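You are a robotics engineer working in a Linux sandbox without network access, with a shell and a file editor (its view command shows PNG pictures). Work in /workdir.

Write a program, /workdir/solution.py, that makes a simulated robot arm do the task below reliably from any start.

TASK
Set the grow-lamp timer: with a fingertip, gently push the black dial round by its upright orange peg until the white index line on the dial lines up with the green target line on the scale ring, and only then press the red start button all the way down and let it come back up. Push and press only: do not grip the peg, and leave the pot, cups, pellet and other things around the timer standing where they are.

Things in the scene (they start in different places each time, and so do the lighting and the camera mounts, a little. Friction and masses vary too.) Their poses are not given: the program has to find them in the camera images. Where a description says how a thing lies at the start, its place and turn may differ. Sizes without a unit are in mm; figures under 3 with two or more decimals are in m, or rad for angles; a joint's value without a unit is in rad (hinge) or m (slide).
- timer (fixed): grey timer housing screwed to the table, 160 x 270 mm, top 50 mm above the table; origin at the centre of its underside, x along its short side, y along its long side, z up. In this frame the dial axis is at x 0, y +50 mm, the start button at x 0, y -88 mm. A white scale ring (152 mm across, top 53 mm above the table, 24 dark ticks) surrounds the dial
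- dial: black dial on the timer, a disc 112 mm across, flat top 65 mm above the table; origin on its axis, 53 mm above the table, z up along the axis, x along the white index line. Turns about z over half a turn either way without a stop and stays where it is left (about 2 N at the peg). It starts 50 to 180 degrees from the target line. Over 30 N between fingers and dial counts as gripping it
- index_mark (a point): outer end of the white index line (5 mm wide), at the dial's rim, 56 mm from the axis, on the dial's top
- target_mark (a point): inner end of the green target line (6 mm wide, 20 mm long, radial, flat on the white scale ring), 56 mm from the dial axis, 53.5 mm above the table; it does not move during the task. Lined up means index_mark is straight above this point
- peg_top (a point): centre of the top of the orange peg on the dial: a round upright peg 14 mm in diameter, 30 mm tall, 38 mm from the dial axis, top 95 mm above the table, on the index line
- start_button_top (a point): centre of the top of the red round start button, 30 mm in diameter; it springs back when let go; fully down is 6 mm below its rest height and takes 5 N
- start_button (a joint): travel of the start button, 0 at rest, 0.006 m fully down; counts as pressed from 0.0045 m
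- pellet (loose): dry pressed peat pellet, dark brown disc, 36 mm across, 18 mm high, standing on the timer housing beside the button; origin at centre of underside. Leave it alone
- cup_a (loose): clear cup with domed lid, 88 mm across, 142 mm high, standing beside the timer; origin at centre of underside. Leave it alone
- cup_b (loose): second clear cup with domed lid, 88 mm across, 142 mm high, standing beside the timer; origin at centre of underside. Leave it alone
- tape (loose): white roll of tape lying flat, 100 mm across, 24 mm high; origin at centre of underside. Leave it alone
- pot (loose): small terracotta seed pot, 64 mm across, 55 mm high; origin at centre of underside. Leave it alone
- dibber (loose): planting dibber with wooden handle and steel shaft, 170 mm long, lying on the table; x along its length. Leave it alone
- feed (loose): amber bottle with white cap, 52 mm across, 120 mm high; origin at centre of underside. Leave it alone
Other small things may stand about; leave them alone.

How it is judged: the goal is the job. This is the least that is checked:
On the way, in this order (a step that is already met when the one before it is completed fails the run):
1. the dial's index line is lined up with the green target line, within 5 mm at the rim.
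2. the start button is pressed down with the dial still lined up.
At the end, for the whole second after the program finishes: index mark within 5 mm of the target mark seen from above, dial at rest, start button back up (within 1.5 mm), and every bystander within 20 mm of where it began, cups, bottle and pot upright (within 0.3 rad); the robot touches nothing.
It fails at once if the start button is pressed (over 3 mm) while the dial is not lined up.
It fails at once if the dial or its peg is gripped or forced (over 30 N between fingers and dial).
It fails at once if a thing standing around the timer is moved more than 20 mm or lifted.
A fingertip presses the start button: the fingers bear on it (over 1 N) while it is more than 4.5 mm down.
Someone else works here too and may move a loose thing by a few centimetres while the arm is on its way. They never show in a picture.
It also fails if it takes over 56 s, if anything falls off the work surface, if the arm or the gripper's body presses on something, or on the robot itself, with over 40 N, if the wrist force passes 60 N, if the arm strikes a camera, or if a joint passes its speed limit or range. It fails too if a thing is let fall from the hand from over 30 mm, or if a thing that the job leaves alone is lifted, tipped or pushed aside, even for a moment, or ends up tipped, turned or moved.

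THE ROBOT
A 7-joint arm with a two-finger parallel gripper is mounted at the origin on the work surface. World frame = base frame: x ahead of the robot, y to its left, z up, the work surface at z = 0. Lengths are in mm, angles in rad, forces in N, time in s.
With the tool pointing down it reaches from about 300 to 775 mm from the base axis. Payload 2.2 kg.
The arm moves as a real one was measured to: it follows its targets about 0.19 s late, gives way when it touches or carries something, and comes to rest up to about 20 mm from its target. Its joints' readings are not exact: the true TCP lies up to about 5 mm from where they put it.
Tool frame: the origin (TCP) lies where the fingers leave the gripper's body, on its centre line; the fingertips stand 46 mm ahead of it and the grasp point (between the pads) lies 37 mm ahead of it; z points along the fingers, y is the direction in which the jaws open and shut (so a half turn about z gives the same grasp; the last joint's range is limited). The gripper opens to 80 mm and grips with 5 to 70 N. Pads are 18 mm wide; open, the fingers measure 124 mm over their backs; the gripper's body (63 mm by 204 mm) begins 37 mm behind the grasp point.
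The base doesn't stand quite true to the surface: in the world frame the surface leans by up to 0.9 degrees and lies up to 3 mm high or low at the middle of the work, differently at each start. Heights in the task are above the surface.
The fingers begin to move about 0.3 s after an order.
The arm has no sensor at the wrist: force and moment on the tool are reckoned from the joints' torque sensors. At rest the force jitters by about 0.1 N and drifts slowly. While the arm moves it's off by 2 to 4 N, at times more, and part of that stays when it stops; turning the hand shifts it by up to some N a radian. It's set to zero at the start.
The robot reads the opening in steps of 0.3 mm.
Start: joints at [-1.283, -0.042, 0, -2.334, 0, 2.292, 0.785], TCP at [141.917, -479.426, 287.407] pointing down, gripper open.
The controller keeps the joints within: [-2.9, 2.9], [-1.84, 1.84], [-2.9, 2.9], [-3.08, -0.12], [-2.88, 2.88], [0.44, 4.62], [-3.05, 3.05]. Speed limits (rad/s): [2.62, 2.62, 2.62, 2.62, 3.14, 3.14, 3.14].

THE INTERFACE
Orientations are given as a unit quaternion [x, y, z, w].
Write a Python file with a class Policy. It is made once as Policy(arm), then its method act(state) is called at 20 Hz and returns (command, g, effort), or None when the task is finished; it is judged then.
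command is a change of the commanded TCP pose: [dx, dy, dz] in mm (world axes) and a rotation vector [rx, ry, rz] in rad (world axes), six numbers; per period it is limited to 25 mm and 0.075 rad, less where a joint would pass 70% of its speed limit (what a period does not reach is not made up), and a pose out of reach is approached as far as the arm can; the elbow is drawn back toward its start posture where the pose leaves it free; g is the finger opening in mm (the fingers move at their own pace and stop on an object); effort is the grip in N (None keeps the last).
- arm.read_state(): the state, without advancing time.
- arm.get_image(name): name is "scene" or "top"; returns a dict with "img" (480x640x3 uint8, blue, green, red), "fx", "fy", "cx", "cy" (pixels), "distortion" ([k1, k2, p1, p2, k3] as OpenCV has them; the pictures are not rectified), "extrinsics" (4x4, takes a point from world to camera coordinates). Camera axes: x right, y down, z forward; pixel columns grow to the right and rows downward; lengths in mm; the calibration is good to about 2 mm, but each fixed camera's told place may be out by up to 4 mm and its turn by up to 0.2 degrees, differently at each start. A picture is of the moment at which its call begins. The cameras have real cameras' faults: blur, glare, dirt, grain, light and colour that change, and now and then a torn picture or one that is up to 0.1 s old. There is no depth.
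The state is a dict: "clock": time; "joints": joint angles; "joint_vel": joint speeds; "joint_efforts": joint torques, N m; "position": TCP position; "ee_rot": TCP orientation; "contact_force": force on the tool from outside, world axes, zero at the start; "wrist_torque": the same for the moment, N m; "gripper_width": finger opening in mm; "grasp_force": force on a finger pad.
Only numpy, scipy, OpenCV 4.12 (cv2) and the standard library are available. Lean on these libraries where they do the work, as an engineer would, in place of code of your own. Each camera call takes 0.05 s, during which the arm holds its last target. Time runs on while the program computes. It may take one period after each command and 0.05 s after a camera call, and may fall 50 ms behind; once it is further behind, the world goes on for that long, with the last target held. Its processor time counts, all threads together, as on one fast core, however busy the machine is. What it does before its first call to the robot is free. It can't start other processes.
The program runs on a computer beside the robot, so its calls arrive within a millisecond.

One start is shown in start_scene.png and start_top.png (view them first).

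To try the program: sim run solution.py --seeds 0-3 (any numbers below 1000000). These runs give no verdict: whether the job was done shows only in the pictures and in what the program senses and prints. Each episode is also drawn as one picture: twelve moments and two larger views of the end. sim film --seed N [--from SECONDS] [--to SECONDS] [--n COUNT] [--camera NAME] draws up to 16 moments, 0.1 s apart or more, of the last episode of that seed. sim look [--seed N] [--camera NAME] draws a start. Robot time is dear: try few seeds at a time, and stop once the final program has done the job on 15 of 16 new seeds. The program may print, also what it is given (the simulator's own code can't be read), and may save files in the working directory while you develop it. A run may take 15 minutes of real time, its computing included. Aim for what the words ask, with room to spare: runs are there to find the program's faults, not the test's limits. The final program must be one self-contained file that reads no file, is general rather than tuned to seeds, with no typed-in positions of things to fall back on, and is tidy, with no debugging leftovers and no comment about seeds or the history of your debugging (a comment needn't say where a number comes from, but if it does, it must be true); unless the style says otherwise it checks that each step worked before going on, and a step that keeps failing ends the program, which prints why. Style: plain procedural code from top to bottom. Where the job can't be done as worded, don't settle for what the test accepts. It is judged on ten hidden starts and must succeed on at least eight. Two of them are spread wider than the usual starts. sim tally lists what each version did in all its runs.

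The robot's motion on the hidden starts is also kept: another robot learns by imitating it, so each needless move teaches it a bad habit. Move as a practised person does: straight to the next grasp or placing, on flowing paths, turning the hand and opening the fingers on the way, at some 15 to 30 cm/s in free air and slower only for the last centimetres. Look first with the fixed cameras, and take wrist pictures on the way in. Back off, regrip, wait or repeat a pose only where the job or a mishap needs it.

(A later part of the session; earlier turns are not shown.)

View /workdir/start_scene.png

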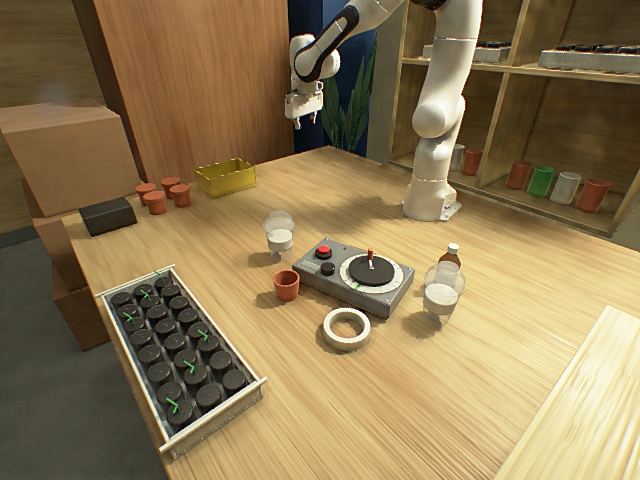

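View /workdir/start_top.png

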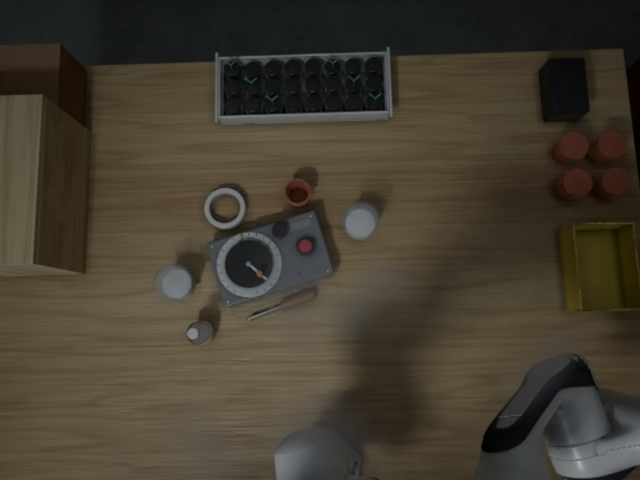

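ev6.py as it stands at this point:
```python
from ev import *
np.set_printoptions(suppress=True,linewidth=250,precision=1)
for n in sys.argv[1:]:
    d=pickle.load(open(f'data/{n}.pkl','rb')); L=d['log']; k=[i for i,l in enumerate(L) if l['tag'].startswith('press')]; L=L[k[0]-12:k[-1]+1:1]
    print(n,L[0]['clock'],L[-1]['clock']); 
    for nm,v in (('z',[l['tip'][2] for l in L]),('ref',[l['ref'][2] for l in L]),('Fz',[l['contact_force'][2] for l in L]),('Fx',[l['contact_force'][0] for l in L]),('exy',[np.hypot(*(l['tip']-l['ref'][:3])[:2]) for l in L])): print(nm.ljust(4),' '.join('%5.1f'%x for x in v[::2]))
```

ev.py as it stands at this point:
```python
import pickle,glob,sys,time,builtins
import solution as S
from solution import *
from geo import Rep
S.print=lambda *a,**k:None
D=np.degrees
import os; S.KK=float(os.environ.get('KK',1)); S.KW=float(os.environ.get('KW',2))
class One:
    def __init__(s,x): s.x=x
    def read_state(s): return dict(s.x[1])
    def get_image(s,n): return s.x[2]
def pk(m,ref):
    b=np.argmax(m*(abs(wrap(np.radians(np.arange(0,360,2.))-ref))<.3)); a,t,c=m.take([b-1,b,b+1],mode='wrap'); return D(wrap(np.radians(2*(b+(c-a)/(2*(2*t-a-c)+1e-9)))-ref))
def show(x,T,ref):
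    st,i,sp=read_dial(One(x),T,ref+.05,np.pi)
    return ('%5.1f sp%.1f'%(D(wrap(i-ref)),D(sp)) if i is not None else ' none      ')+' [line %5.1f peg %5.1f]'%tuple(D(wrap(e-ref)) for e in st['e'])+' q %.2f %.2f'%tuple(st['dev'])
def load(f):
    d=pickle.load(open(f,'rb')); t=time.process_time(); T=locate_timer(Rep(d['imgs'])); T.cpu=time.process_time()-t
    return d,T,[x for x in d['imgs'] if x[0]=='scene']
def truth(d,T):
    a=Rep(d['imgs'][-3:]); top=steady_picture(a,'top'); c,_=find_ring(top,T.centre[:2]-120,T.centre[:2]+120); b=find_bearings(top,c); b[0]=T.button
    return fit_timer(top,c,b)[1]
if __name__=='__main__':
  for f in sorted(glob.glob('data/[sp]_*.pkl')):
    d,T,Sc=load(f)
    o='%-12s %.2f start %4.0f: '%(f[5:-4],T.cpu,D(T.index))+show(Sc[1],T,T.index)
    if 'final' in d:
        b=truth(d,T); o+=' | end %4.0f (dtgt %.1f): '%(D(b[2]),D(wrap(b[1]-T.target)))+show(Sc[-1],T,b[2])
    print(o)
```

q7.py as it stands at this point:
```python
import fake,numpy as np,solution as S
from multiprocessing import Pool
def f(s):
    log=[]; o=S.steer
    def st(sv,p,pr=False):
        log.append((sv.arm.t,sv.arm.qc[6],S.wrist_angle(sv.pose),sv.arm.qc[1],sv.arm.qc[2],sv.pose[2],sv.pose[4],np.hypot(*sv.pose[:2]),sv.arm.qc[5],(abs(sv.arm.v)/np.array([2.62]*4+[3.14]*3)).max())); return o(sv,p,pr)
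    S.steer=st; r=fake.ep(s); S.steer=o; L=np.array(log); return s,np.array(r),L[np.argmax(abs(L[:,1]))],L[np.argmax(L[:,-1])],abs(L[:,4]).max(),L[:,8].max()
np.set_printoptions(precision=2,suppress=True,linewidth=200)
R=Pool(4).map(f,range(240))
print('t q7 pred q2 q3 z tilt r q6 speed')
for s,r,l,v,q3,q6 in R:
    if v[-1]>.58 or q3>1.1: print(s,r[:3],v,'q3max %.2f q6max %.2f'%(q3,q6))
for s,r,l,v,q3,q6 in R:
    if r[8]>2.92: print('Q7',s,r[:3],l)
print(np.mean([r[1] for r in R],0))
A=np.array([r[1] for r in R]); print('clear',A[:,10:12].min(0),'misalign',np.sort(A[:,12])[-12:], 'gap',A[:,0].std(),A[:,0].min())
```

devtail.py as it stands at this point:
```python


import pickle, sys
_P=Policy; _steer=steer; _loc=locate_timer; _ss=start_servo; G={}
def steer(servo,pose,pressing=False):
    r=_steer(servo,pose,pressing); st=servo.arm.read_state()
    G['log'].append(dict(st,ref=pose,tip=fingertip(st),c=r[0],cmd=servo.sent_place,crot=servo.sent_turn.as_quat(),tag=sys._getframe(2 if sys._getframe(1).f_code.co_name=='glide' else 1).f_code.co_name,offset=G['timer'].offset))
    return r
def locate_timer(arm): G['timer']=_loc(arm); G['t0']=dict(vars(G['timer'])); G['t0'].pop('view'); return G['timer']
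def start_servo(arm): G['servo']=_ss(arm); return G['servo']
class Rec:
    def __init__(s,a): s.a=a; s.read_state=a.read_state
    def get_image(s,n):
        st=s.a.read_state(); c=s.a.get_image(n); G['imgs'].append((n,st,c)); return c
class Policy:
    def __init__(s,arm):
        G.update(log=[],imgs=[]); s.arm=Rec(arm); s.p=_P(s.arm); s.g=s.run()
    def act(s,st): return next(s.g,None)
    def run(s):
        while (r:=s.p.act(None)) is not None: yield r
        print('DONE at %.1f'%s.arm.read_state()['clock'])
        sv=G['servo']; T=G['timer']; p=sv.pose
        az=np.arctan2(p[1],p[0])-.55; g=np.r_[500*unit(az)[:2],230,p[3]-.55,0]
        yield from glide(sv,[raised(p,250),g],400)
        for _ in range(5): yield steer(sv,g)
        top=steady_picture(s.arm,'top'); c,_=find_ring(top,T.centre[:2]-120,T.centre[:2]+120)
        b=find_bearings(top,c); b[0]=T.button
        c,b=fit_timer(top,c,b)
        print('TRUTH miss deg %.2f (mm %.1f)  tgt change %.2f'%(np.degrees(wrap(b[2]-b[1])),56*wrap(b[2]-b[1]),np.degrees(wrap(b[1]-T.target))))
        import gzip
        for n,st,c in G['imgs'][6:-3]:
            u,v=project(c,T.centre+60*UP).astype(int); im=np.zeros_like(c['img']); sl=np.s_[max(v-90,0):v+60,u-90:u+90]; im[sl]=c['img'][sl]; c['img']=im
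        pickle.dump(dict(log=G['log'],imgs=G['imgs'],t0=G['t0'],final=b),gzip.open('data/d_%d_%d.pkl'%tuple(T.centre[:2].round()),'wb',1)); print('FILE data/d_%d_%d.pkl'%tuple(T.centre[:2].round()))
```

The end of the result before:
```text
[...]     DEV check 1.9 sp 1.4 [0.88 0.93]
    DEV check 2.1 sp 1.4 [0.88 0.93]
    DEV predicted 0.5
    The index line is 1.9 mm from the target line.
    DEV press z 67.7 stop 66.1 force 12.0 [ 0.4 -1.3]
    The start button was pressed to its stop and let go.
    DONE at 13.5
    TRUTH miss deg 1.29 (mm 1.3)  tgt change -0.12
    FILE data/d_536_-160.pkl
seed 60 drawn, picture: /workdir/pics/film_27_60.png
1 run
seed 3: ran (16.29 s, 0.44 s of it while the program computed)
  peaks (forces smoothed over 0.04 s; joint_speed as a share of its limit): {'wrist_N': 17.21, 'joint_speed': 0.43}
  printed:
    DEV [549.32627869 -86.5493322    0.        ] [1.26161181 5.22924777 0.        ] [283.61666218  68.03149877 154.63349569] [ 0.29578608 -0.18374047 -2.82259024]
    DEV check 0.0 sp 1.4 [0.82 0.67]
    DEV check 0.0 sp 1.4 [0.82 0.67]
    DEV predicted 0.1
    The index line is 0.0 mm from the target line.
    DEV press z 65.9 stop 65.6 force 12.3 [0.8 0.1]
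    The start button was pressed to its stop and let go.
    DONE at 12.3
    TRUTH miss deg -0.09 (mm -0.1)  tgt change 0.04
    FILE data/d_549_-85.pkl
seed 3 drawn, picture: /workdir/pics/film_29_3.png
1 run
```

```bash
cd /workdir; python3 ev6.py q_47 q_50 q_60 q_3; cat > ev7.py <<'E'
from ev import *
np.set_printoptions(suppress=True,linewidth=250,precision=0); rows=[]
for n in sys.argv[1:]:
    d=pickle.load(open(f'data/{n}.pkl','rb')); L=[l for l in d['log'] if l['tag']!='run']; t=np.array([l['clock'] for l in L]); P=np.array([l['tip'] for l in L])
    v=np.linalg.norm(np.gradient(P,t,axis=0),axis=1); print(n,'speed',np.interp(np.arange(.4,t[-1],.3),t,v).round().astype(int))
    z=[l['tip'][2] for l in L if l['tag'].startswith('push')]; F=np.array([l['contact_force'] for l in L if l['tag'].startswith('push')]); print('  push z %.1f %.1f'%(min(z[5:]),max(z[5:])),'Fdev %.1f'%np.linalg.norm(F-F[:4].mean(0),axis=1).max(),'q7 %.2f'%max(abs(l['joints'][6]) for l in L),'offset',L[-1]['offset'].round(1))
    T=[x[2]['img'] for x in d['imgs'] if x[0]=='top']; u,w=project(d['imgs'][0][2],d['t0']['centre']).astype(int)
    a,b=[cv2.convertScaleAbs(i[w-110:w+110,u-130:u+170],alpha=120/i.mean()) for i in (T[0],T[-1])]; rows.append(cv2.hconcat([a,b,cv2.convertScaleAbs(cv2.absdiff(a,b),alpha=3)]))
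cv2.imwrite('z.png',cv2.vconcat(rows))
E
python3 ev7.py q_47 q_50 q_60 q_3
```

View /workdir/z.png

```bash
cd /workdir; cat solution.py
```

```text
q_47 11.175 14.425
z    150.5 145.1 136.4 124.2 112.9 104.6  95.4  93.3  92.2  91.0  88.7  85.7  82.5  79.5  76.7  74.0  71.3  69.3  68.0  66.7  65.6  65.6  65.6  65.6  65.6  65.7  65.9  67.9  74.3  85.2 100.2 116.0
ref  132.4 119.0 108.2 101.2  96.5  94.2  90.0  87.2  84.4  81.6  78.8  76.0  73.2  70.4  67.6  64.8  62.0  59.2  56.4  53.6  50.8  48.0  48.5  51.4  58.2  69.0  82.5  96.5 111.0 122.6 128.6 130.0
Fz    -0.2  -1.5  -1.5  -1.8  -0.9  -0.5  -1.8   0.7  -0.5  -0.3   1.8   0.7  -0.1  -0.3  -0.2   1.8   1.7   3.1   2.7   2.2  12.9  12.6  13.6  14.9  15.2  11.2   3.9   3.2  -3.3  -2.5  -0.3  -0.9
Fx     3.6   3.4   4.3   3.7   3.8   3.9   3.2   3.3   3.6   3.1   3.4   3.5   2.7   2.1   3.2   4.8   3.1   3.6   1.5  -0.4  -4.9  -4.4  -4.3  -5.1  -5.1  -3.1   1.0   3.1   3.7   4.1   3.3   5.1
exy   58.0  47.0  29.2  13.1   2.9   3.2   4.8   4.7   3.6   2.4   2.3   2.1   1.9   1.8   1.7   1.6   1.5   1.5   1.5   1.5   1.5   1.5   1.5   1.5   1.5   1.5   1.4   1.5   1.4   0.9   1.6   2.8
q_50 12.225 15.425
z    156.8 155.2 146.6 133.1 118.0 104.6  90.5  89.3  89.2  88.2  85.9  82.9  79.7  76.6  73.6  70.9  69.4  68.5  67.3  65.9  65.3  65.2  65.1  65.1  65.3  65.4  66.1  70.4  79.3  92.8 108.8 122.8
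ref  134.9 122.6 110.9 102.8  97.6  93.9  89.7  86.9  84.1  81.3  78.5  75.7  72.9  70.1  67.3  64.5  61.7  58.9  56.1  53.3  50.5  49.1  50.6  55.5  64.6  77.1  91.0 105.6 118.8 127.1 129.8 130.0
Fz    -0.4   0.4   2.1  -0.6  -0.4  -1.0  -1.3   0.4   0.5   0.1  -0.3   0.3  -0.1   0.6  -0.0   2.8   3.1   3.5   4.0   6.9  12.7  14.4  17.1  17.5  12.4   7.3   5.2   0.6  -2.7  -3.0  -1.9  -0.2
Fx     0.5   1.5   0.0   3.4   0.2  -0.9  -0.4   0.3  -0.8   0.7   1.3   1.2   1.9   1.4   1.4   0.3  -0.0  -0.4   0.8  -0.7  -4.1  -3.8  -5.2  -5.8  -5.3  -2.4  -0.4  -1.2   1.5   1.1   0.3   1.0
exy   60.8  47.5  28.6  12.5   4.4   3.6   1.5   2.1   2.2   2.2   2.1   1.8   1.5   1.3   1.1   1.0   1.0   1.0   1.0   0.9   1.0   0.9   0.9   0.9   1.0   1.0   1.0   1.0   1.6   2.4   3.2   3.7
q_60 10.325 13.425
z    151.9 151.4 143.3 130.2 115.5 103.3  91.9  90.9  90.5  89.2  86.8  83.8  80.6  77.5  74.6  72.5  71.5  70.6  69.2  67.8  67.8  67.7  67.6  67.7  67.9  68.1  70.4  77.3  88.6 104.0 119.3
ref  134.4 120.7 109.2 101.8  96.9  94.1  89.9  87.1  84.3  81.5  78.7  75.9  73.1  70.3  67.5  64.7  61.9  59.1  56.3  53.5  50.7  51.2  54.3  61.6  72.9  86.5 100.9 115.2 125.3 129.5 130.0
Fz     1.2   0.4   1.9  -0.3   0.3  -0.9   1.3  -0.5  -0.7   0.2  -1.4   0.1  -0.4   0.5  -0.2   1.0   3.4   3.6   4.0  12.7  12.3  13.1  15.1  13.3   7.9   3.7   1.2  -1.8  -3.2  -0.9   0.5
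Fx     0.5  -0.0  -0.5  -2.3   0.2  -0.8  -1.6  -0.6  -1.9  -2.2  -1.2   0.7  -0.0  -1.7  -1.3  -1.0  -2.2  -2.5  -1.4  -4.7  -5.3  -6.0  -6.0  -5.5  -4.0  -2.4  -1.6   0.2   0.4  -1.2   0.5
exy   55.1  37.7  16.9   5.7   8.1   6.6   0.9   1.8   2.1   2.2   2.2   2.1   1.8   1.6   1.4   1.4   1.4   1.4   1.4   1.4   1.4   1.3   1.3   1.4   1.4   1.4   1.4   1.5   2.0   2.6   3.2
q_3 9.0667 12.2667
z    156.8 153.2 144.5 131.4 116.9 104.2  91.0  89.9  89.7  88.7  86.4  83.4  80.1  77.0  74.1  71.5  70.2  69.3  68.2  66.7  66.0  65.9  65.8  65.7  65.9  66.1  66.9  71.0  79.7  93.0 109.0 123.2
ref  133.9 121.5 110.0 102.2  97.1  93.6  89.4  86.6  83.8  81.0  78.2  75.4  72.6  69.8  67.0  64.2  61.4  58.6  55.8  53.0  50.2  48.9  50.4  55.2  64.3  76.8  90.7 105.2 118.5 126.9 129.8 130.0
Fz    -2.4  -0.8  -2.3  -2.4  -1.0  -3.2  -1.4  -2.4  -0.3  -2.6  -0.2  -2.2  -2.4  -0.5  -1.8  -0.3   0.7   2.9   2.3   2.9  10.1  10.9  12.8  13.6   9.8   4.7   1.9  -2.6  -3.1  -4.8  -3.1  -1.6
Fx    -0.5  -0.5  -1.8  -0.3  -1.2   1.0  -0.1  -1.1  -1.2  -0.9   0.1  -0.0  -2.3  -2.7  -0.8  -0.1  -0.7  -0.8  -1.7  -1.4  -4.8  -5.9  -6.5  -7.4  -7.3  -4.2  -3.1  -0.2   0.1  -0.1   0.5   1.8
exy   57.2  46.3  28.7  12.9   4.5   3.3   1.0   1.7   2.0   1.9   1.6   1.3   1.1   0.9   0.8   0.7   0.7   0.7   0.8   0.8   0.8   0.8   0.8   0.8   0.9   0.8   0.8   0.8   1.2   2.0   2.7   3.2
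q_47 speed [  0   5 169 293 269 270 258 273 262 260 261 104  13  11  27  43  23  34  42  37  31  29  37  34  29  28  17  19  14   7   1   5   3  32 104 206 239 171  42  24  32  27  14   2   0  13 141]
  push z 79.6 81.3 Fdev 4.9 q7 2.74 offset [3. 6. 0.]
q_50 speed [  0   1  89 198 186 187 186 185 183 179 187 185 187 206 257  74  13  14  35  32  34  30  33  22  31  29  42  35  36  28  23  23  14  10   8   4   7  37 130 321 259 129   9  25  31  13  14   1   2 101 135]
  push z 77.8 82.7 Fdev 10.5 q7 2.17 offset [-6.  0.  0.]
q_60 speed [  0   4 146 244 224 224 229 228 243 276  88  21  16  35  17  37  26  33  31  33  26  39  30  49  34  36  26  22  10   1  11  47 160 308 199  76   7  31  28  10   1   1  34 157]
  push z 80.1 81.9 Fdev 8.9 q7 2.39 offset [-0.  3.  0.]
q_3 speed [  0   6 152 249 229 232 235 232 234 255 232  38   9  23  27  24  28  28  32  31  21  12   6   6   6   2  25 110 251 267 184  56  10  32  27  11   1   1  35 157]
  push z 79.7 80.9 Fdev 4.8 q7 1.71 offset [-0.  4.  0.]
```

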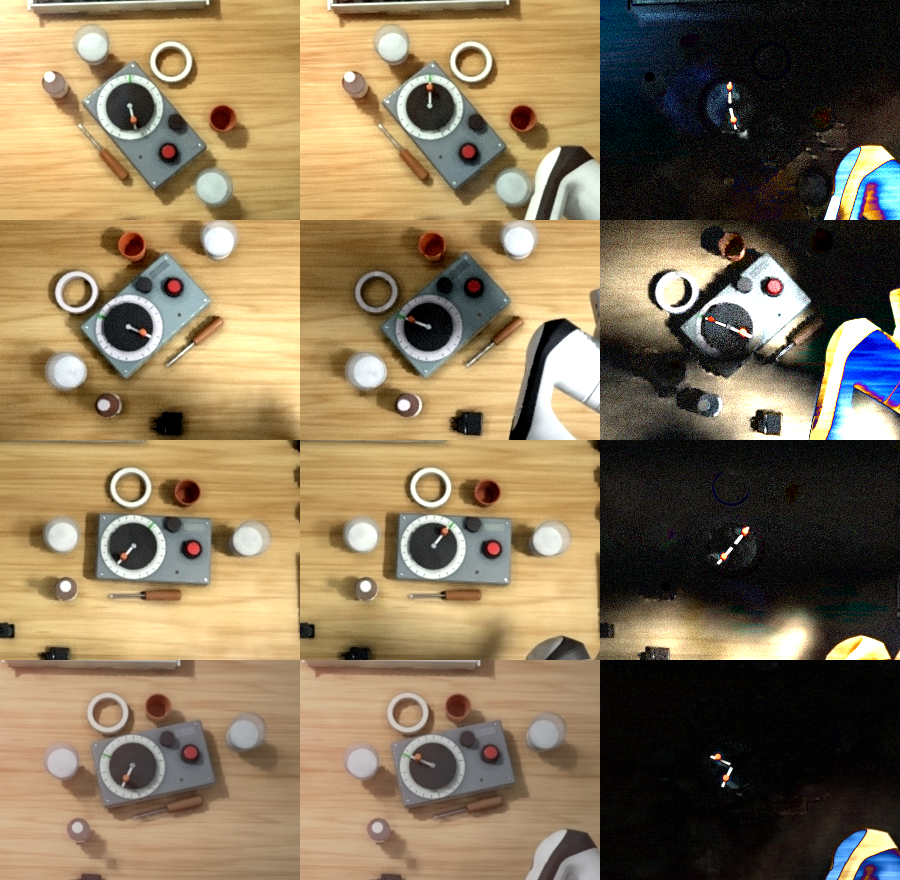

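```text
"""Set the grow-lamp timer: push the dial round by its peg, then press the start button.

The timer is found by fitting a drawn model of it to both cameras' pictures. The flat
side of the shut fingers pushes the peg, the hand turning with the dial so that the peg
cannot slide off. The scene camera follows the dial meanwhile, and checks it once more
before the button is pressed.

Lengths are in mm and angles in rad. A hand pose is [x, y, z, yaw, tilt]: the place of the
fingertips, the bearing of the hand's long axis, and how far that end of it is raised.
"""
import itertools
from types import SimpleNamespace

import cv2
import numpy as np
from scipy.interpolate import BPoly
from scipy.ndimage import gaussian_filter1d
from scipy.optimize import least_squares
from scipy.spatial.transform import Rotation

# The timer: heights above the table, radii, and distances from the dial's axis.
HOUSING_Z, RING_Z, DIAL_Z, LINE_Z, HUB_Z, PEG_Z, BEZEL_Z, BUTTON_Z = 50, 53, 65, 66, 68, 95, 63, 72
RING_R, DIAL_R, HUB_R, PEG_R, BEZEL_R, BUTTON_R = 76, 56, 5, 7, 22, 15
PEG_ORBIT, BUTTON_ORBIT, BUTTON_TRAVEL = 38, 138, 6
HOUSING, RING, GREEN, RIM, DIAL, LINE, HUB, PEG, BEZEL, BUTTON = PARTS = range(10)

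# The arm: modified DH rows (a, d, alpha), and how it follows its targets.
LINKS = [(0, 333, 0), (0, 0, -np.pi / 2), (0, 316, np.pi / 2), (82.5, 0, np.pi / 2),
         (-82.5, 384, -np.pi / 2), (0, 0, np.pi / 2), (88, 0, np.pi / 2)]
FLANGE, FLANGE_TO_TIP, TCP_TO_TIP, FINGER_HALF_WIDTH = 107, 112, 46, 9
PERIOD, LAG, BRAKE_TIME = 0.05, 0.21, 0.085
WRIST_MIN, WRIST_MAX, JOINT_SPEED = -2.68, 2.52, 1.55
JOINT_STIFFNESS = np.diag([36e3, 27e3, 48e3, 23e3, 37e3, 25e3, 10e3])   # N mm/rad
HAND_STIFFNESS = np.diag([0.37, 0.37, 0.37, 14e3, 14e3, 14e3])          # at the flange: N/mm, N mm/rad
JOINT_FRICTION = np.array([800, 850, 660, 800, 800, 600, 500])          # N mm
JOINT_SAG = np.array([0, -930, 0, 580, -100, -50, 0])                   # N mm
TRIM_LIMIT = np.array([12, 12, 12, 0.03, 0.03, 0.03])
GAIN_P, GAIN_I, GAIN_FRICTION, GAIN_AIM = 0.3, 1.0, 300, 1.0

# The job.
PUSH_Z, CLEAR_Z = 81, 130               # fingertip heights: at the peg, and well over it
RUN_UP = 0.42                           # the fingers come down this far behind the peg
MAX_TILT = np.radians(18)
TRAVEL_SPEED, NEAR_SPEED, PRESS_SPEED = 270, 70, 28     # mm/s
SWING_SPEED, TURN_SPEED, CREEP_SPEED = 1.25, 0.8, 0.08  # rad/s
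JAM_FORCE, PRESS_FORCE = 12, 9          # N
LINED_UP = 3 / DIAL_R
ATTEMPTS = 4

UP = np.array([0.0, 0.0, 1.0])


class StepFailed(Exception):
    """A step cannot be done; the message says why."""


def unit(bearing):
    return np.stack([np.cos(bearing), np.sin(bearing), np.zeros_like(bearing)], -1)


def wrap(angle):
    return (angle + np.pi) % (2 * np.pi) - np.pi


# ---------------------------------------------------------------- drawing the model

def project(cam, points):
    pose = cam["extrinsics"]
    matrix = np.array([[cam["fx"], 0, cam["cx"]], [0, cam["fy"], cam["cy"]], [0, 0, 1]])
    local = points.reshape(-1, 3) @ pose[:3, :3].T + pose[:3, 3]
    pixels, _ = cv2.projectPoints(local, np.zeros(3), np.zeros(3), matrix, cam["distortion"])
    return pixels.reshape(points.shape[:-1] + (2,)).astype(np.float32)


def cylinder(centre, radius, *heights):
    circle = centre + radius * unit(np.linspace(0, 2 * np.pi, 32, endpoint=False))
    return np.vstack([circle + z * UP for z in heights])


def radial_line(centre, bearing, inner, outer, width, z):
    along, across = unit(bearing), unit(bearing + np.pi / 2) * width / 2
    return centre + z * UP + [r * along + s * across for r in (inner, outer) for s in (-1, 1)]


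def pointer_shapes(centre, index):
    return [(LINE, radial_line(centre, index, 0, DIAL_R, 5, LINE_Z)),
            (HUB, cylinder(centre, HUB_R, DIAL_Z, HUB_Z)),
            (PEG, cylinder(centre + PEG_ORBIT * unit(index), PEG_R, DIAL_Z, PEG_Z))]


def timer_shapes(centre, button, target, index):
    seat = centre + BUTTON_ORBIT * unit(button)
    return [(RING, cylinder(centre, RING_R, RING_Z - 1, RING_Z)),
            (GREEN, radial_line(centre, target, DIAL_R, RING_R, 6, RING_Z + 0.5)),
            (BEZEL, cylinder(seat, BEZEL_R, HOUSING_Z, BEZEL_Z)),
            (BUTTON, cylinder(seat, BUTTON_R, BEZEL_Z, BUTTON_Z)),
            (RIM, cylinder(centre, DIAL_R - 0.5, RING_Z + 1, DIAL_Z - 1)),
            (DIAL, cylinder(centre, DIAL_R - 1.5, DIAL_Z))] + pointer_shapes(centre, index)


def box_round(cam, solids):
    x, y, w, h = cv2.boundingRect(project(cam, np.vstack(solids)))
    return x - 4, y - 4, w + 8, h + 8


def crop(cam, box):
    x, y, w, h = box
    return cam["img"][y:y + h, x:x + w].astype(np.float32)


def draw(cam, box, shapes, parts):
    """Paint convex shapes in order; return the share of each pixel that each part covers."""
    x, y, w, h = box
    fine = 4
    canvas = np.zeros((h * fine, w * fine), np.uint8)
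    for part, points in shapes:
        corners = (project(cam, points) - (x, y) + 0.5) * fine - 0.5
        cv2.fillConvexPoly(canvas, cv2.convexHull(np.rint(16 * corners).astype(np.int32)), part, shift=4)
    layers = [cv2.resize(255 * np.uint8(canvas == part), (w, h), interpolation=cv2.INTER_AREA) for part in parts]
    return np.dstack(layers).astype(np.float32) / 255


def silhouette(cam, box, solids):
    return draw(cam, box, [(1, points) for points in solids], [1])[..., 0] > 0.5


# ---------------------------------------------------------------- finding the timer

def steady_picture(arm, name):
    """The median of three pictures, which drops a torn one and some of the grain."""
    shots = [arm.get_image(name) for _ in range(3)]
    a, b, c = (shot["img"] for shot in shots)
    return dict(shots[0], img=np.maximum(np.minimum(a, b), np.minimum(np.maximum(a, b), c)))


def find_ring(cam, low, high):
    """Search a plan view between two corners for a black disc in a white ring."""
    step, half = 3.0, 28
    square = np.float32([[0, 0], [100, 0], [100, 100], [0, 100]])
    corners = np.c_[low + step * square, np.full(4, (RING_Z + DIAL_Z) / 2)]
    warp = cv2.getPerspectiveTransform(square, project(cam, corners))
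    size = tuple(int(n) for n in (high - low) / step)
    plan = cv2.warpPerspective(cam["img"][..., 0], warp, size, flags=cv2.INTER_LINEAR | cv2.WARP_INVERSE_MAP)
    radius = step * np.hypot(*np.mgrid[-half:half + 1, -half:half + 1])
    template = np.interp(radius, [DIAL_R - 2, DIAL_R + 2, RING_R - 2, RING_R + 2], [0, 255, 255, 100])
    _, score, _, at = cv2.minMaxLoc(cv2.matchTemplate(plan, np.uint8(template), cv2.TM_CCOEFF_NORMED))
    return np.r_[low + step * (np.array(at) + half), 0], score


def find_bearings(cam, centre):
    """Rough bearings of the red button, the green line and the index line from the axis."""
    bearings = np.radians(np.arange(0, 360, 2.0))

    def colours(radii, z):
        pixels = project(cam, centre + np.multiply.outer(radii, unit(bearings)) + z * UP)
        return cv2.remap(cam["img"], pixels, None, cv2.INTER_LINEAR).mean(0).T + 5

    def peak(values, width):
        narrow, wide = (gaussian_filter1d(values, w, mode="wrap") for w in (width, 5 * width))
        return bearings[np.argmax(narrow - wide)]

    b, g, r = colours(BUTTON_ORBIT + np.array([-6, 0, 6]), BUTTON_Z)
    button = peak((r - 2 * g + b) / (r + g + b), 2)
    b, g, r = colours([62, 65, 68, 71], RING_Z)
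    target = peak((2 * g - r - b) / g, 1)
    line = colours([14, 18, 22, 26], DIAL_Z)[1]
    b, g, r = colours(PEG_ORBIT + np.array([-3, 3]), PEG_Z - 3)
    return np.array([button, target, peak(line + r - b, 1.5)])


def fit_timer(cam, centre, bearings):
    """Refine the axis and the bearings until the drawn timer matches the picture."""
    region = [cylinder(centre, RING_R + 6, HOUSING_Z, RING_Z),
              cylinder(centre + BUTTON_ORBIT * unit(bearings[0]), BEZEL_R, BEZEL_Z, BUTTON_Z)]
    box = box_round(cam, region)
    mask = silhouette(cam, box, region)

    def detail(img, blur):
        return (cv2.GaussianBlur(img, None, blur) - 0.8 * cv2.GaussianBlur(img, None, 3))[mask]

    def moved(by):
        return centre + [by[0], by[1], 0], bearings + by[2:] / [BUTTON_ORBIT, DIAL_R, PEG_ORBIT]

    def misfit(by):
        axis, angles = moved(by)
        layers = detail(draw(cam, box, timer_shapes(axis, *angles), PARTS), 0.8)
        paints = np.linalg.solve(layers.T @ layers + 1e-3 * np.eye(len(PARTS)), layers.T @ seen)
        return (layers @ paints - seen).ravel()

    def slopes(by):
        return np.transpose([misfit(by + d / 2) - misfit(by - d / 2) for d in np.eye(5)])

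    seen = detail(crop(cam, box), 0.7)
    seen /= seen.std()
    fit = least_squares(misfit, np.zeros(5), slopes, loss="soft_l1", f_scale=0.5, x_scale=4, ftol=2e-3, max_nfev=6)
    return moved(fit.x)


def triangulate(cams, centres):
    """Join the cameras' views of the axis, taking the table to be near z = 0."""
    rows, values = [2 * UP[None]], [[0.0]]
    for cam, centre in zip(cams, centres):
        ray = np.linalg.inv(cam["extrinsics"])[:3, 3] - centre - DIAL_Z * UP
        across = np.eye(3) - np.outer(ray, ray) / (ray @ ray)
        rows.append(across)
        values.append(across @ centre)
    return np.linalg.lstsq(np.vstack(rows), np.concatenate(values), rcond=None)[0]


def locate_timer(arm):
    for _ in range(ATTEMPTS):
        top, scene = steady_picture(arm, "top"), steady_picture(arm, "scene")
        top_centre, score = find_ring(top, np.array([200, -500]), np.array([900, 500]))
        if score > 0.5:
            break
    else:
        raise StepFailed("the top camera shows no dial")
    top_centre, bearings = fit_timer(top, top_centre, find_bearings(top, top_centre))
    scene_centre, _ = find_ring(scene, top_centre[:2] - 115, top_centre[:2] + 115)
    scene_centre, scene_bearings = fit_timer(scene, scene_centre, bearings)
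    button, target, index = bearings
    print("DEV", top_centre, scene_centre - top_centre, np.degrees(bearings), np.degrees(scene_bearings - bearings))
    return SimpleNamespace(centre=triangulate([top, scene], [top_centre, scene_centre]),
                           button=button, target=target, index=index,
                           view=dial_view(scene, scene_centre),
                           offset=np.zeros(3), doubt=np.diag([16.0, 16.0, 0.0]))


# ---------------------------------------------------------------- reading the dial

def dial_view(cam, centre):
    """Draw where the scene camera would see the index line and the peg at every second degree."""
    face = cylinder(centre, DIAL_R - 3, DIAL_Z)
    orbit = cylinder(centre, PEG_ORBIT + PEG_R + 4, DIAL_Z - 3, PEG_Z + 3)
    ring = cylinder(centre, RING_R, RING_Z)
    box = box_round(cam, [orbit, ring])
    # The line is sought on the dial's top, the peg wherever it has the colourless dial or ring behind it.
    line_region = silhouette(cam, box, [face]) & ~silhouette(cam, box, [cylinder(centre, HUB_R + 4, DIAL_Z, HUB_Z)])
    peg_region = silhouette(cam, box, [orbit]) & silhouette(cam, box, [ring, face])
    bearings = np.radians(np.arange(0, 360, 2.0))
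    looks = np.array([cv2.GaussianBlur(draw(cam, box, pointer_shapes(centre, a), [LINE, PEG]), None, 0.7)
                      for a in bearings])
    # Shading blurs the peg's ends, so its place across the picture tells more than its height in it.
    peg_flow = np.gradient(project(cam, centre + PEG_ORBIT * unit(bearings) + PUSH_Z * UP), bearings, axis=0)
    return SimpleNamespace(centre=centre, box=box, bearings=bearings, line_region=line_region,
                           peg_region=peg_region, lines=looks[..., 0], pegs=looks[..., 1],
                           peg_spread=1 / np.linalg.norm(peg_flow / [0.3, 1.2], axis=1))


def hand_solids(state):
    """Blocks a little larger than the shut fingers, the gripper's body and the wrist."""
    turn = Rotation.from_quat(state["ee_rot"])
    blocks = [(13, 20, 0, TCP_TO_TIP + 3), (32, 103, -70, 2), (55, 55, -200, -55)]
    return [state["position"] + turn.apply([(i * x, j * y, z) for i in (-1, 1) for j in (-1, 1) for z in zs])
            for x, y, *zs in blocks]


def best_look(bearings, looks, cue, mask, near, within):
    """The bearing whose drawn look correlates best with a cue, and how well (0 if none does)."""
    if mask.sum() < 20:
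        return near, 0.0
    seen, looks = cue[mask] - cue[mask].mean(), looks[:, mask]
    looks = looks - looks.mean(axis=1, keepdims=True)
    # The floor under the look's size marks down a look that is mostly hidden.
    match = looks @ seen / (np.maximum(np.linalg.norm(looks, axis=1), 1.5) * np.linalg.norm(seen) + 1e-6)
    best = np.argmax(np.where(abs(wrap(bearings - near)) <= within, match, -1))
    before, top, after = match.take([best - 1, best, best + 1], mode="wrap")
    if top <= max(before, after):
        return near, 0.0
    return bearings[best] + bearings[1] * (after - before) / (2 * (2 * top - before - after)), top


def read_dial(arm, timer, near, within):
    """Take a picture; return the state then, the index line's bearing (None if unseen) and its spread."""
    state = arm.read_state()
    cam, view = arm.get_image("scene"), timer.view
    shift = (view.centre - timer.centre + timer.offset) * [1, 1, 0]
    shown = ~silhouette(cam, view.box, [solid + shift for solid in hand_solids(state)])
    line_mask, peg_mask = view.line_region & shown, view.peg_region & shown
    if peg_mask.sum() < 60:
        return state, None, np.inf

    # Top-hat filters keep the thin white line and the orange patch, and drop glare and shadows.
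    img = cv2.GaussianBlur(crop(cam, view.box), None, 0.5)
    b, g, r = cv2.split(img / (img[peg_mask].mean(axis=0) + 1))
    orange = cv2.morphologyEx(r - (g + b) / 2, cv2.MORPH_TOPHAT, np.ones((5, 15)))
    white = np.maximum(cv2.morphologyEx(g, cv2.MORPH_TOPHAT, np.ones((5, 5))) - orange, 0)

    readings = []
    state["dev"] = [0, 0]; state["e"] = [np.nan, np.nan]
    peg, match = best_look(view.bearings, view.pegs, orange, peg_mask, near, within)
    state["dev"][1] = match
    near_line, within_line, least_match = near, 0.17, 0.7
    if match > 0.55:
        spread = np.interp(peg, view.bearings, view.peg_spread, period=2 * np.pi) / match ** 2
        readings.append((peg, spread))
        state["e"][1] = peg
        near_line, within_line, least_match = peg, 0.05 + 2 * spread, 0.45
    sector = view.lines[abs(wrap(view.bearings - near_line)) < 0.5].max(axis=0) > 0.02
    line, match = best_look(view.bearings, view.lines, white, line_mask & sector, near_line, within_line)
    state["dev"][0] = match
    if match > least_match:
        state["e"][0] = line
        readings.append((line, 0.008 + 0.03 * np.sqrt(1 / match ** 2 - 1)))
    if not readings:
        return state, None, np.inf
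    bearings, spreads = np.transpose(readings)
    index = near + wrap(near_line - near) + np.average(wrap(bearings - near_line), weights=spreads ** -2)
    return state, index, np.sum(spreads ** -2) ** -0.5


# ---------------------------------------------------------------- moving the hand

def hand_rotation(pose):
    return Rotation.from_euler("xz", [np.pi - pose[4], pose[3] + np.pi / 2])


def fingertip(state):
    return state["position"] + Rotation.from_quat(state["ee_rot"]).apply(TCP_TO_TIP * UP)


def jacobian(joints, beyond=FLANGE_TO_TIP):
    """Speed and turning rate, per joint speed, of the point `beyond` the flange."""
    frame, axes, origins = np.eye(4), [], []
    for (a, d, alpha), angle in zip(LINKS, joints):
        ca, sa, c, s = np.cos(alpha), np.sin(alpha), np.cos(angle), np.sin(angle)
        frame = frame @ [[c, -s, 0, a], [s * ca, c * ca, -sa, -d * sa], [s * sa, c * sa, ca, d * ca], [0, 0, 0, 1]]
        axes.append(frame[:3, 2])
        origins.append(frame[:3, 3])
    point = origins[-1] + (FLANGE + beyond) * axes[-1]
    return np.hstack([np.cross(axes, point - origins), axes]).T


def start_servo(arm):
    state = arm.read_state()
    turn = Rotation.from_quat(state["ee_rot"])
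    jaws = turn.apply([0, 1, 0])
    pose = np.r_[fingertip(state), np.arctan2(jaws[1], jaws[0]), 0]
    return SimpleNamespace(arm=arm, pose=pose, times=[state["clock"] - PERIOD], poses=[pose],
                           sent_place=state["position"], sent_turn=turn, friction=np.zeros(7), trim=np.zeros(6))


def limited(vector, length):
    return vector * length / max(np.linalg.norm(vector), length)


def steer(servo, pose, pressing=False):
    """The command that makes the hand follow `pose`, making up for the joints' friction."""
    state = servo.arm.read_state()
    now = state["clock"]
    dt = max(now - servo.times[-1], PERIOD)
    turn = hand_rotation(pose)
    speed = np.r_[pose[:3] - servo.pose[:3], (turn * hand_rotation(servo.pose).inv()).as_rotvec()] / dt
    servo.pose = pose
    servo.times = servo.times[-20:] + [now]
    servo.poses = servo.poses[-20:] + [pose]

    due = np.array([np.interp(now - LAG, servo.times, values) for values in np.transpose(servo.poses)])
    error = np.r_[limited(due[:3] - fingertip(state), 8),
                  limited((hand_rotation(due) * Rotation.from_quat(state["ee_rot"]).inv()).as_rotvec(), 0.03)]
    if pressing:
        error[2] = 0
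    slowness = 1 / (1 + (np.linalg.norm(speed[:3]) / 60) ** 2)
    servo.trim = np.clip(servo.trim + GAIN_I * slowness * error * dt, -TRIM_LIMIT, TRIM_LIMIT)

    # The arm hangs on springs from its target: stretch them by what each joint's friction takes.
    jac, flange = jacobian(state["joints"]), jacobian(state["joints"], 0)
    springs = JOINT_STIFFNESS + flange.T @ HAND_STIFFNESS @ flange
    inverse = np.linalg.pinv(jac)
    elbow_drift = (inverse @ jac - np.eye(7))[2] * state["joints"][2]
    joint_speed = inverse @ (speed + GAIN_AIM * error) + elbow_drift
    servo.friction = np.clip(servo.friction + GAIN_FRICTION * joint_speed * dt, -1, 1)
    stretch = np.linalg.solve(springs, JOINT_FRICTION * servo.friction + JOINT_SAG)

    lead = GAIN_P * error + servo.trim + jac @ stretch
    turn = Rotation.from_rotvec(lead[3:]) * turn
    command = np.r_[limited(pose[:3] + lead[:3] - turn.apply(TCP_TO_TIP * UP) - servo.sent_place, 24.9),
                    limited((turn * servo.sent_turn.inv()).as_rotvec(), 0.0749)]
    # The controller drops what exceeds its limits, so ask for no more and send the rest next time.
    command /= max(1, abs(inverse @ command).max() / (JOINT_SPEED * PERIOD))
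    servo.sent_place = servo.sent_place + command[:3]
    servo.sent_turn = Rotation.from_rotvec(command[3:]) * servo.sent_turn
    return command, 0.0, 20.0


def glide(servo, waypoints, near_speed=NEAR_SPEED, end_pace=0.0):
    """Follow the Bezier curve from the present pose over `waypoints`, easing in, and out to `end_pace`."""
    fractions = np.linspace(0, 1, 200)
    path = BPoly(np.array([servo.pose, *waypoints])[:, None], [0, 1])(fractions)
    steps = np.diff(path, axis=0)
    speeds = np.interp(path[1:, 2], [PEG_Z - 5, CLEAR_Z + 10], [near_speed, TRAVEL_SPEED])
    seconds = np.maximum(np.linalg.norm(steps[:, :3], axis=1) / speeds, np.linalg.norm(steps[:, 3:], axis=1) / SWING_SPEED)
    length = np.r_[0, np.cumsum(seconds)]
    ramp = min(0.6, length[-1])
    duration = length[-1] + ramp * (1 - end_pace / 2)
    ease = np.sin(np.pi / 2 * np.minimum(fractions * duration / ramp, 1)) ** 2
    pace = np.minimum(ease, end_pace + (1 - end_pace) * ease[::-1])
    covered = np.cumsum(pace) / pace.sum() * length[-1]
    begun, done = servo.times[-1], 0
    while done < 1:
        done = (servo.arm.read_state()["clock"] - begun) / duration
        at = np.interp(done, fractions, covered)
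        yield steer(servo, np.array([np.interp(at, length, values) for values in path.T]))


def wrist_angle(pose):
    """Roughly where the last joint stands at `pose`; a sideways tilt winds it further."""
    yaw = pose[3] - np.arctan2(pose[1], pose[0])
    winding = np.interp(np.hypot(pose[0], pose[1]), [430, 560], [2.1, 1.2])
    return -np.pi / 4 - yaw - winding * pose[4] * np.sin(yaw)


def choose_end(servo, poses):
    """Pick which end of the hand leads through `poses`: the least turning within the wrist's range.

    Returns the multiple of pi to add to their yaw, and the least and greatest yaw that may then be used.
    """
    halves = np.pi * (np.round((servo.pose[3] - poses[0][3]) / np.pi) + np.arange(-2, 3))
    wrist = np.array([[wrist_angle(turned(pose, half)) for pose in poses] for half in halves])
    excess = abs(wrist - np.clip(wrist, WRIST_MIN, WRIST_MAX)).max(axis=1)
    best = np.argmin(abs(poses[0][3] + halves - servo.pose[3]) + 20 * excess)
    centred = np.array(poses)[:, 3] + halves[best] + wrist[best]
    return halves[best], centred[np.argmax(wrist[best])] - WRIST_MAX, centred[np.argmin(wrist[best])] - WRIST_MIN


def turned(pose, half_turns):
    """The same stance with the hand turned about its fingers by a multiple of pi."""
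    return np.r_[pose[:3], pose[3] + half_turns, pose[4] * np.cos(half_turns)]


def raised(pose, z):
    return np.r_[pose[:2], z, pose[3:]]


# ---------------------------------------------------------------- the job

def pushing_pose(timer, stroke, bearing):
    """The pose in which the side of the fingers touches the peg when that stands at `bearing`."""
    along = np.clip(bearing + stroke.half_turns, *stroke.yaw_range) - stroke.half_turns
    peg = timer.centre - stroke.offset + PEG_ORBIT * unit(bearing) + PUSH_Z * UP
    place = peg - (PEG_R + FINGER_HALF_WIDTH) * unit(along + stroke.sense * np.pi / 2)
    # Away from the button the hand overhangs the housing: its outer end is raised over what stands there.
    tilt = MAX_TILT * np.clip(0.65 - np.cos(along - timer.button), 0, 1)
    return turned(np.r_[place, along, tilt], stroke.half_turns)


def gap_to_peg(timer, stroke, state, bearing):
    """How far the fingers are from a peg at `bearing`, and the direction in which they face it."""
    side = Rotation.from_quat(state["ee_rot"]).apply([1, 0, 0])
    facing = side * np.sign(side @ unit(bearing + stroke.sense * np.pi / 2))
    peg = timer.centre - timer.offset + PEG_ORBIT * unit(bearing) + PEG_Z * UP
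    return (peg - fingertip(state)) @ facing - PEG_R - FINGER_HALF_WIDTH, facing


def learn_offset(timer, stroke, state, index, spread, drift):
    """Kalman update of the offset between cameras and arm, given that the fingers touched the peg at `index`."""
    gap, facing = gap_to_peg(timer, stroke, state, index)
    timer.doubt = timer.doubt + drift ** 2 * np.diag([1, 1, 0])
    variance = facing @ timer.doubt @ facing + (PEG_ORBIT * spread) ** 2
    if gap ** 2 < 9 * variance:
        gain = timer.doubt @ facing / variance
        timer.offset = timer.offset + gain * gap
        timer.doubt = timer.doubt - np.outer(gain, facing @ timer.doubt)


def reach_behind_peg(servo, timer):
    sweep = wrap(timer.target - timer.index)
    sense = np.sign(sweep)
    start = timer.index - sense * RUN_UP
    stroke = SimpleNamespace(sense=sense, bearing=start, first=timer.index, last=timer.index + sweep,
                             offset=timer.offset, half_turns=0.0, yaw_range=(-np.inf, np.inf))
    ends = [pushing_pose(timer, stroke, bearing) for bearing in (stroke.first, stroke.last)]
    stroke.half_turns, *stroke.yaw_range = choose_end(servo, ends)
    goal = pushing_pose(timer, stroke, start)
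    height = max(servo.pose[2], CLEAR_Z + 50)
    start_over, goal_over = raised(servo.pose, height), raised(goal, height)
    yield from glide(servo, [start_over, start_over, goal_over, goal_over, goal])
    return stroke


def push_peg(servo, timer, stroke):
    """Push round, slowing as the fingers near the place where the dial is lined up."""
    arm = servo.arm
    rest_force = arm.read_state()["contact_force"]
    rate = 0.0
    for count in itertools.count(1):
        if count % 3 == 0:
            expected = stroke.bearing - stroke.sense * LAG * rate
            expected -= stroke.sense * gap_to_peg(timer, stroke, arm.read_state(), expected)[0] / PEG_ORBIT
            state, index, spread = read_dial(arm, timer, expected, 0.5)
            if index is not None:
                gap = gap_to_peg(timer, stroke, state, index)[0]
            if index is not None and stroke.sense * (index - stroke.first) > 0.1:
                learn_offset(timer, stroke, state, index, spread + 0.04 * rate, drift=0.3)
            if index is not None:
                print("DEV t %.2f ref %.1f idx %.1f sp %.1f gap %.1f" % (state["clock"], *np.degrees([stroke.bearing - stroke.last, index - stroke.last, spread]), gap), timer.offset[:2].round(1), "%.2f %.2f" % tuple(state["dev"]))

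        state = arm.read_state()
        dt = state["clock"] - servo.times[-1]
        rest_force = rest_force + (state["contact_force"] - rest_force) * dt / 1.5
        if np.linalg.norm(state["contact_force"] - rest_force) > JAM_FORCE:
            print("The fingers met too much resistance and drew back from the peg.")
            return
        left = stroke.sense * (stroke.last - stroke.bearing)
        if left < 0.6:
            gap, facing = gap_to_peg(timer, stroke, state, stroke.last)
            closing = facing @ jacobian(state["joints"])[:3] @ state["joint_vel"]
            if gap < 0.3 + BRAKE_TIME * closing or left < -RUN_UP:
                return
            left = max(min(left, gap / PEG_ORBIT - LAG * rate), 0)
        stroke.offset = stroke.offset + limited(timer.offset - stroke.offset, 8 * dt)
        rate = min(TURN_SPEED, rate + 2.5 * dt, CREEP_SPEED + 1.6 * left)
        stroke.bearing += stroke.sense * rate * dt
        yield steer(servo, pushing_pose(timer, stroke, stroke.bearing))


def leave_for_button(servo, timer, stroke):
    """Draw back from the peg and arch over to the button, the hand lying across the housing.

    Returns the state in which the fingers had gone furthest round.
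    """
    place = timer.centre - timer.offset + BUTTON_ORBIT * unit(timer.button)
    goal = np.r_[place + (BUTTON_Z + 22) * UP, timer.button + np.pi / 2, 0]
    goal = turned(goal, choose_end(servo, [goal])[0])
    away = np.r_[unit(stroke.bearing - stroke.sense * np.pi / 2), 0, 0]
    back = servo.pose + 14 * away
    level = np.r_[back[:4], 0]
    states = [servo.arm.read_state()]
    yield steer(servo, servo.pose + 4 * away)
    for command in glide(servo, [back, back, raised(level, CLEAR_Z + 10), raised(level, CLEAR_Z + 50),
                                 raised(goal, CLEAR_Z + 30), raised(goal, CLEAR_Z), goal],
                         end_pace=PRESS_SPEED / NEAR_SPEED):
        states.append(servo.arm.read_state())
        yield command
    return min(states[:10], key=lambda state: gap_to_peg(timer, stroke, state, stroke.bearing)[0])


def check_dial(servo, timer):
    """Read the dial, sinking on toward the button, until two pictures agree; return its bearing and spread."""
    readings, lowest = [], timer.centre[2] + BUTTON_Z + 16
    for _ in range(20):
        state, index, spread = read_dial(servo.arm, timer, timer.target, np.pi)
        if spread < LINED_UP:
            print("DEV check %.1f sp %.1f" % tuple(np.degrees([wrap(index - timer.target), spread])), np.round(state["dev"], 2))
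            for other in readings:
                if abs(wrap(other - index)) < LINED_UP / 2:
                    return index + wrap(other - index) / 2, spread
            readings.append(index)
        yield steer(servo, raised(servo.pose, max(servo.pose[2] - 2 * PERIOD * PRESS_SPEED, lowest)))
    raise StepFailed("the scene camera gives no clear reading of the dial")


def press_button(servo, timer):
    """Go down until the button is hard against its stop, then lift off. True if it was."""
    arm, above = servo.arm, servo.pose
    rest_force = arm.read_state()["contact_force"][2]
    stop_z = timer.centre[2] + BUTTON_Z - BUTTON_TRAVEL
    heights, bottomed = [], False
    while not bottomed and servo.pose[2] > stop_z - 35:
        yield steer(servo, raised(above, servo.pose[2] - PRESS_SPEED * PERIOD), pressing=True)
        state = arm.read_state()
        heights.append(fingertip(state)[2])
        force = state["contact_force"][2] - rest_force
        bottomed = force > 2 * PRESS_FORCE or force > PRESS_FORCE and np.ptp(heights[-4:]) < 0.4
    print("DEV press z %.1f stop %.1f force %.1f" % (heights[-1], stop_z, force), (fingertip(state) - above[:3])[:2].round(1))
    yield from glide(servo, [raised(above, CLEAR_Z)], near_speed=2 * NEAR_SPEED)
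    return bottomed and abs(heights[-1] - stop_z) < 10


def set_timer(arm):
    timer = locate_timer(arm)
    servo = start_servo(arm)

    for _ in range(ATTEMPTS):
        stroke = yield from reach_behind_peg(servo, timer)
        yield from push_peg(servo, timer, stroke)
        furthest = yield from leave_for_button(servo, timer, stroke)
        timer.index, spread = yield from check_dial(servo, timer)
        print("DEV predicted %.1f" % np.degrees(-stroke.sense * gap_to_peg(timer, stroke, furthest, timer.target)[0] / 38))
        miss = abs(wrap(timer.index - timer.target))
        print(f"The index line is {miss * DIAL_R:.1f} mm from the target line.")
        if miss < LINED_UP:
            break
        learn_offset(timer, stroke, furthest, timer.index, spread, drift=3)
    else:
        raise StepFailed("the dial would not line up, so the button was not pressed")

    for _ in range(2):
        if (yield from press_button(servo, timer)):
            print("The start button was pressed to its stop and let go.")
            return
    raise StepFailed("the button's stop was not felt where it should be")


class Policy:
    def __init__(self, arm):
        cv2.setNumThreads(1)
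        self.commands = set_timer(arm)

    def act(self, state):
        try:
            return next(self.commands, None)
        except StepFailed as reason:
            print(f"Stopped: {reason}.")
            return None
```

```bash
cd /workdir; for s in $(seq 100 299); do f=$(sim look --seed $s --camera top | awk '{print $2}'); mv $f looks/top_$s.png; done
python3 - <<'E'
import re
s=open('solution.py').read()
def rep(a,b):
    global s
    assert s.count(a)==1,a
    s=s.replace(a,b)
rep("""            if index is not None:
                gap = gap_to_peg(timer, stroke, state, index)[0]
""","")
s=re.sub(r'            if index is not None:\n +print\("DEV t.*\n','',s)
s=''.join(l for l in s.splitlines(True) if 'print("DEV' not in l and 'state["dev"]' not in l and 'state["e"]' not in l)
rep("scene_centre, scene_bearings = fit","scene_centre, _ = fit")
rep("stroke.sense * (index - stroke.first) > 0.1:","stroke.sense * (index - stroke.first) > 0.07 + 2 * spread:")
rep("drift=3)","drift=4)")
rep("< 10\n","< 12\n")
rep("1.25, 0.8, 0.08  #","1.25, 0.8, 0.11  #"); rep("CREEP_SPEED + 1.6 * left","CREEP_SPEED + 1.8 * left")
rep('''    """Rough bearings of the red button, the green line and the index line from the axis."""''','''    """Rough bearings of the red button, the green line and the index line, and how far each stands out."""''')
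rep("""        return bearings[np.argmax(narrow - wide)]
""","""        height = narrow - wide
        best = bearings[np.argmax(height)]
        return best, height.max() / (height[abs(wrap(bearings - best)) > 0.4].max() + 1e-9)
""")
rep("return np.array([button, target, peak(line + r - b, 1.5)])","return np.transpose([button, target, peak(line + r - b, 1.5)])")
rep("""        if score > 0.5:
            break
    else:
        raise StepFailed("the top camera shows no dial")
    top_centre, bearings = fit_timer(top, top_centre, find_bearings(top, top_centre))
""","""        bearings, clearness = find_bearings(top, top_centre)
        if score > 0.4 and clearness.min() > 1.3:
            break
    else:
        raise StepFailed("the top camera does not show the dial, its two lines and the button clearly")
    top_centre, bearings = fit_timer(top, top_centre, bearings)
""")
open('solution.py','w').write(s)
s=open('devtail.py').read(); s=s.replace("b=find_bearings(top,c);","b=find_bearings(top,c)[0];"); open('devtail.py','w').write(s)
E
cat > t2.py <<'E'
import pickle,glob
from solution import *
cam=pickle.load(open(sorted(glob.glob('data/cap*'))[0],'rb'))['top'][0]; R=[]; D=np.degrees
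for s in range(300):
    c=dict(cam,img=cv2.imread(f'looks/top_{s}.png')); p,sc=find_ring(c,np.array([200,-500]),np.array([900,500])); b,cl=find_bearings(c,p); p2,b2=fit_timer(c,p,b)
    R.append([s,sc,*cl,*p2[:2],D(wrap(b2[0]+np.pi/2)),D(wrap(b2[1]-b2[0]-np.pi/2)),abs(D(wrap(b2[1]-b2[2]))),*D(b2-b)])
R=np.array(R); np.set_printoptions(precision=1,suppress=True,linewidth=200)
print(R.min(0));print(R.max(0))
for k in (1,2,3,4): print(R[np.argsort(R[:,k])[:3]])
E
OMP_NUM_THREADS=1 python3 t2.py; OMP_NUM_THREADS=1 python3 q7.py | tail -2
```

```text
[   0.     0.7    1.3    6.7   15.   428.3 -169.5  -55.3  -62.    62.1   -1.3   -2.6   -6.3]
[299.    0.9  56.9 127.1 260.3 632.4 250.   44.1  63.1 179.9   2.5   2.4   5.9]
[[  0.    0.7  23.4  55.2  91.5 551.   24.6 -31.6  29.  152.1   0.4  -0.6  -0.5]
 [239.    0.7  10.2  10.   66.2 564.8 -81.5 -18.6 -17.  177.1   1.4   2.4  -2.4]
 [ 63.    0.7  12.6  54.3 105.4 569.9 246.2   4.3  10.4 169.7   0.3   0.7  -1. ]]
[[ 168.     0.8    1.3   78.2   66.4  433.2 -126.1    0.5   51.2  168.2    0.5   -0.3    1.5]
 [   3.     0.9    1.6   28.1   77.6  564.3 -106.2   11.3   54.4   86.5   -0.7    1.7    4.2]
 [ 253.     0.8    1.9   69.5   65.1  559.4   81.    16.3    1.7  141.7    0.3   -0.    -2.3]]
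[[241.    0.8   4.2   6.7  15.3 517.2 108.3  12.6 -58.3 123.1   0.6   0.3  -0.9]
 [232.    0.8  11.    7.3  30.2 520.6  69.9  -4.4 -15.9 145.8   1.6  -0.2   0. ]
 [ 69.    0.9   9.9   7.8  30.  567.  -13.9   3.   -5.7 172.    1.    1.3  -0.7]]
[[ 31.    0.8   6.6  13.1  15.  578.6 -51.7 -27.  -58.  128.7   1.   -1.    2.3]
 [241.    0.8   4.2   6.7  15.3 517.2 108.3  12.6 -58.3 123.1   0.6   0.3  -0.9]
 [  9.    0.9   2.8  26.1  16.9 494.6 -61.2   0.8  36.9 102.1   0.8  -0.3   1.7]]
[-0.01  4.16  2.29  1.3   6.53  0.04 91.45  1.55  2.25  4.42 21.51  7.44  0.06]
clear [8.84 0.  ] misalign [0.45 0.46 0.47 0.48 0.48 0.49 0.53 0.55 0.58 0.64 0.65 0.76] gap 0.3754281392588022 -1.888287367992163
```

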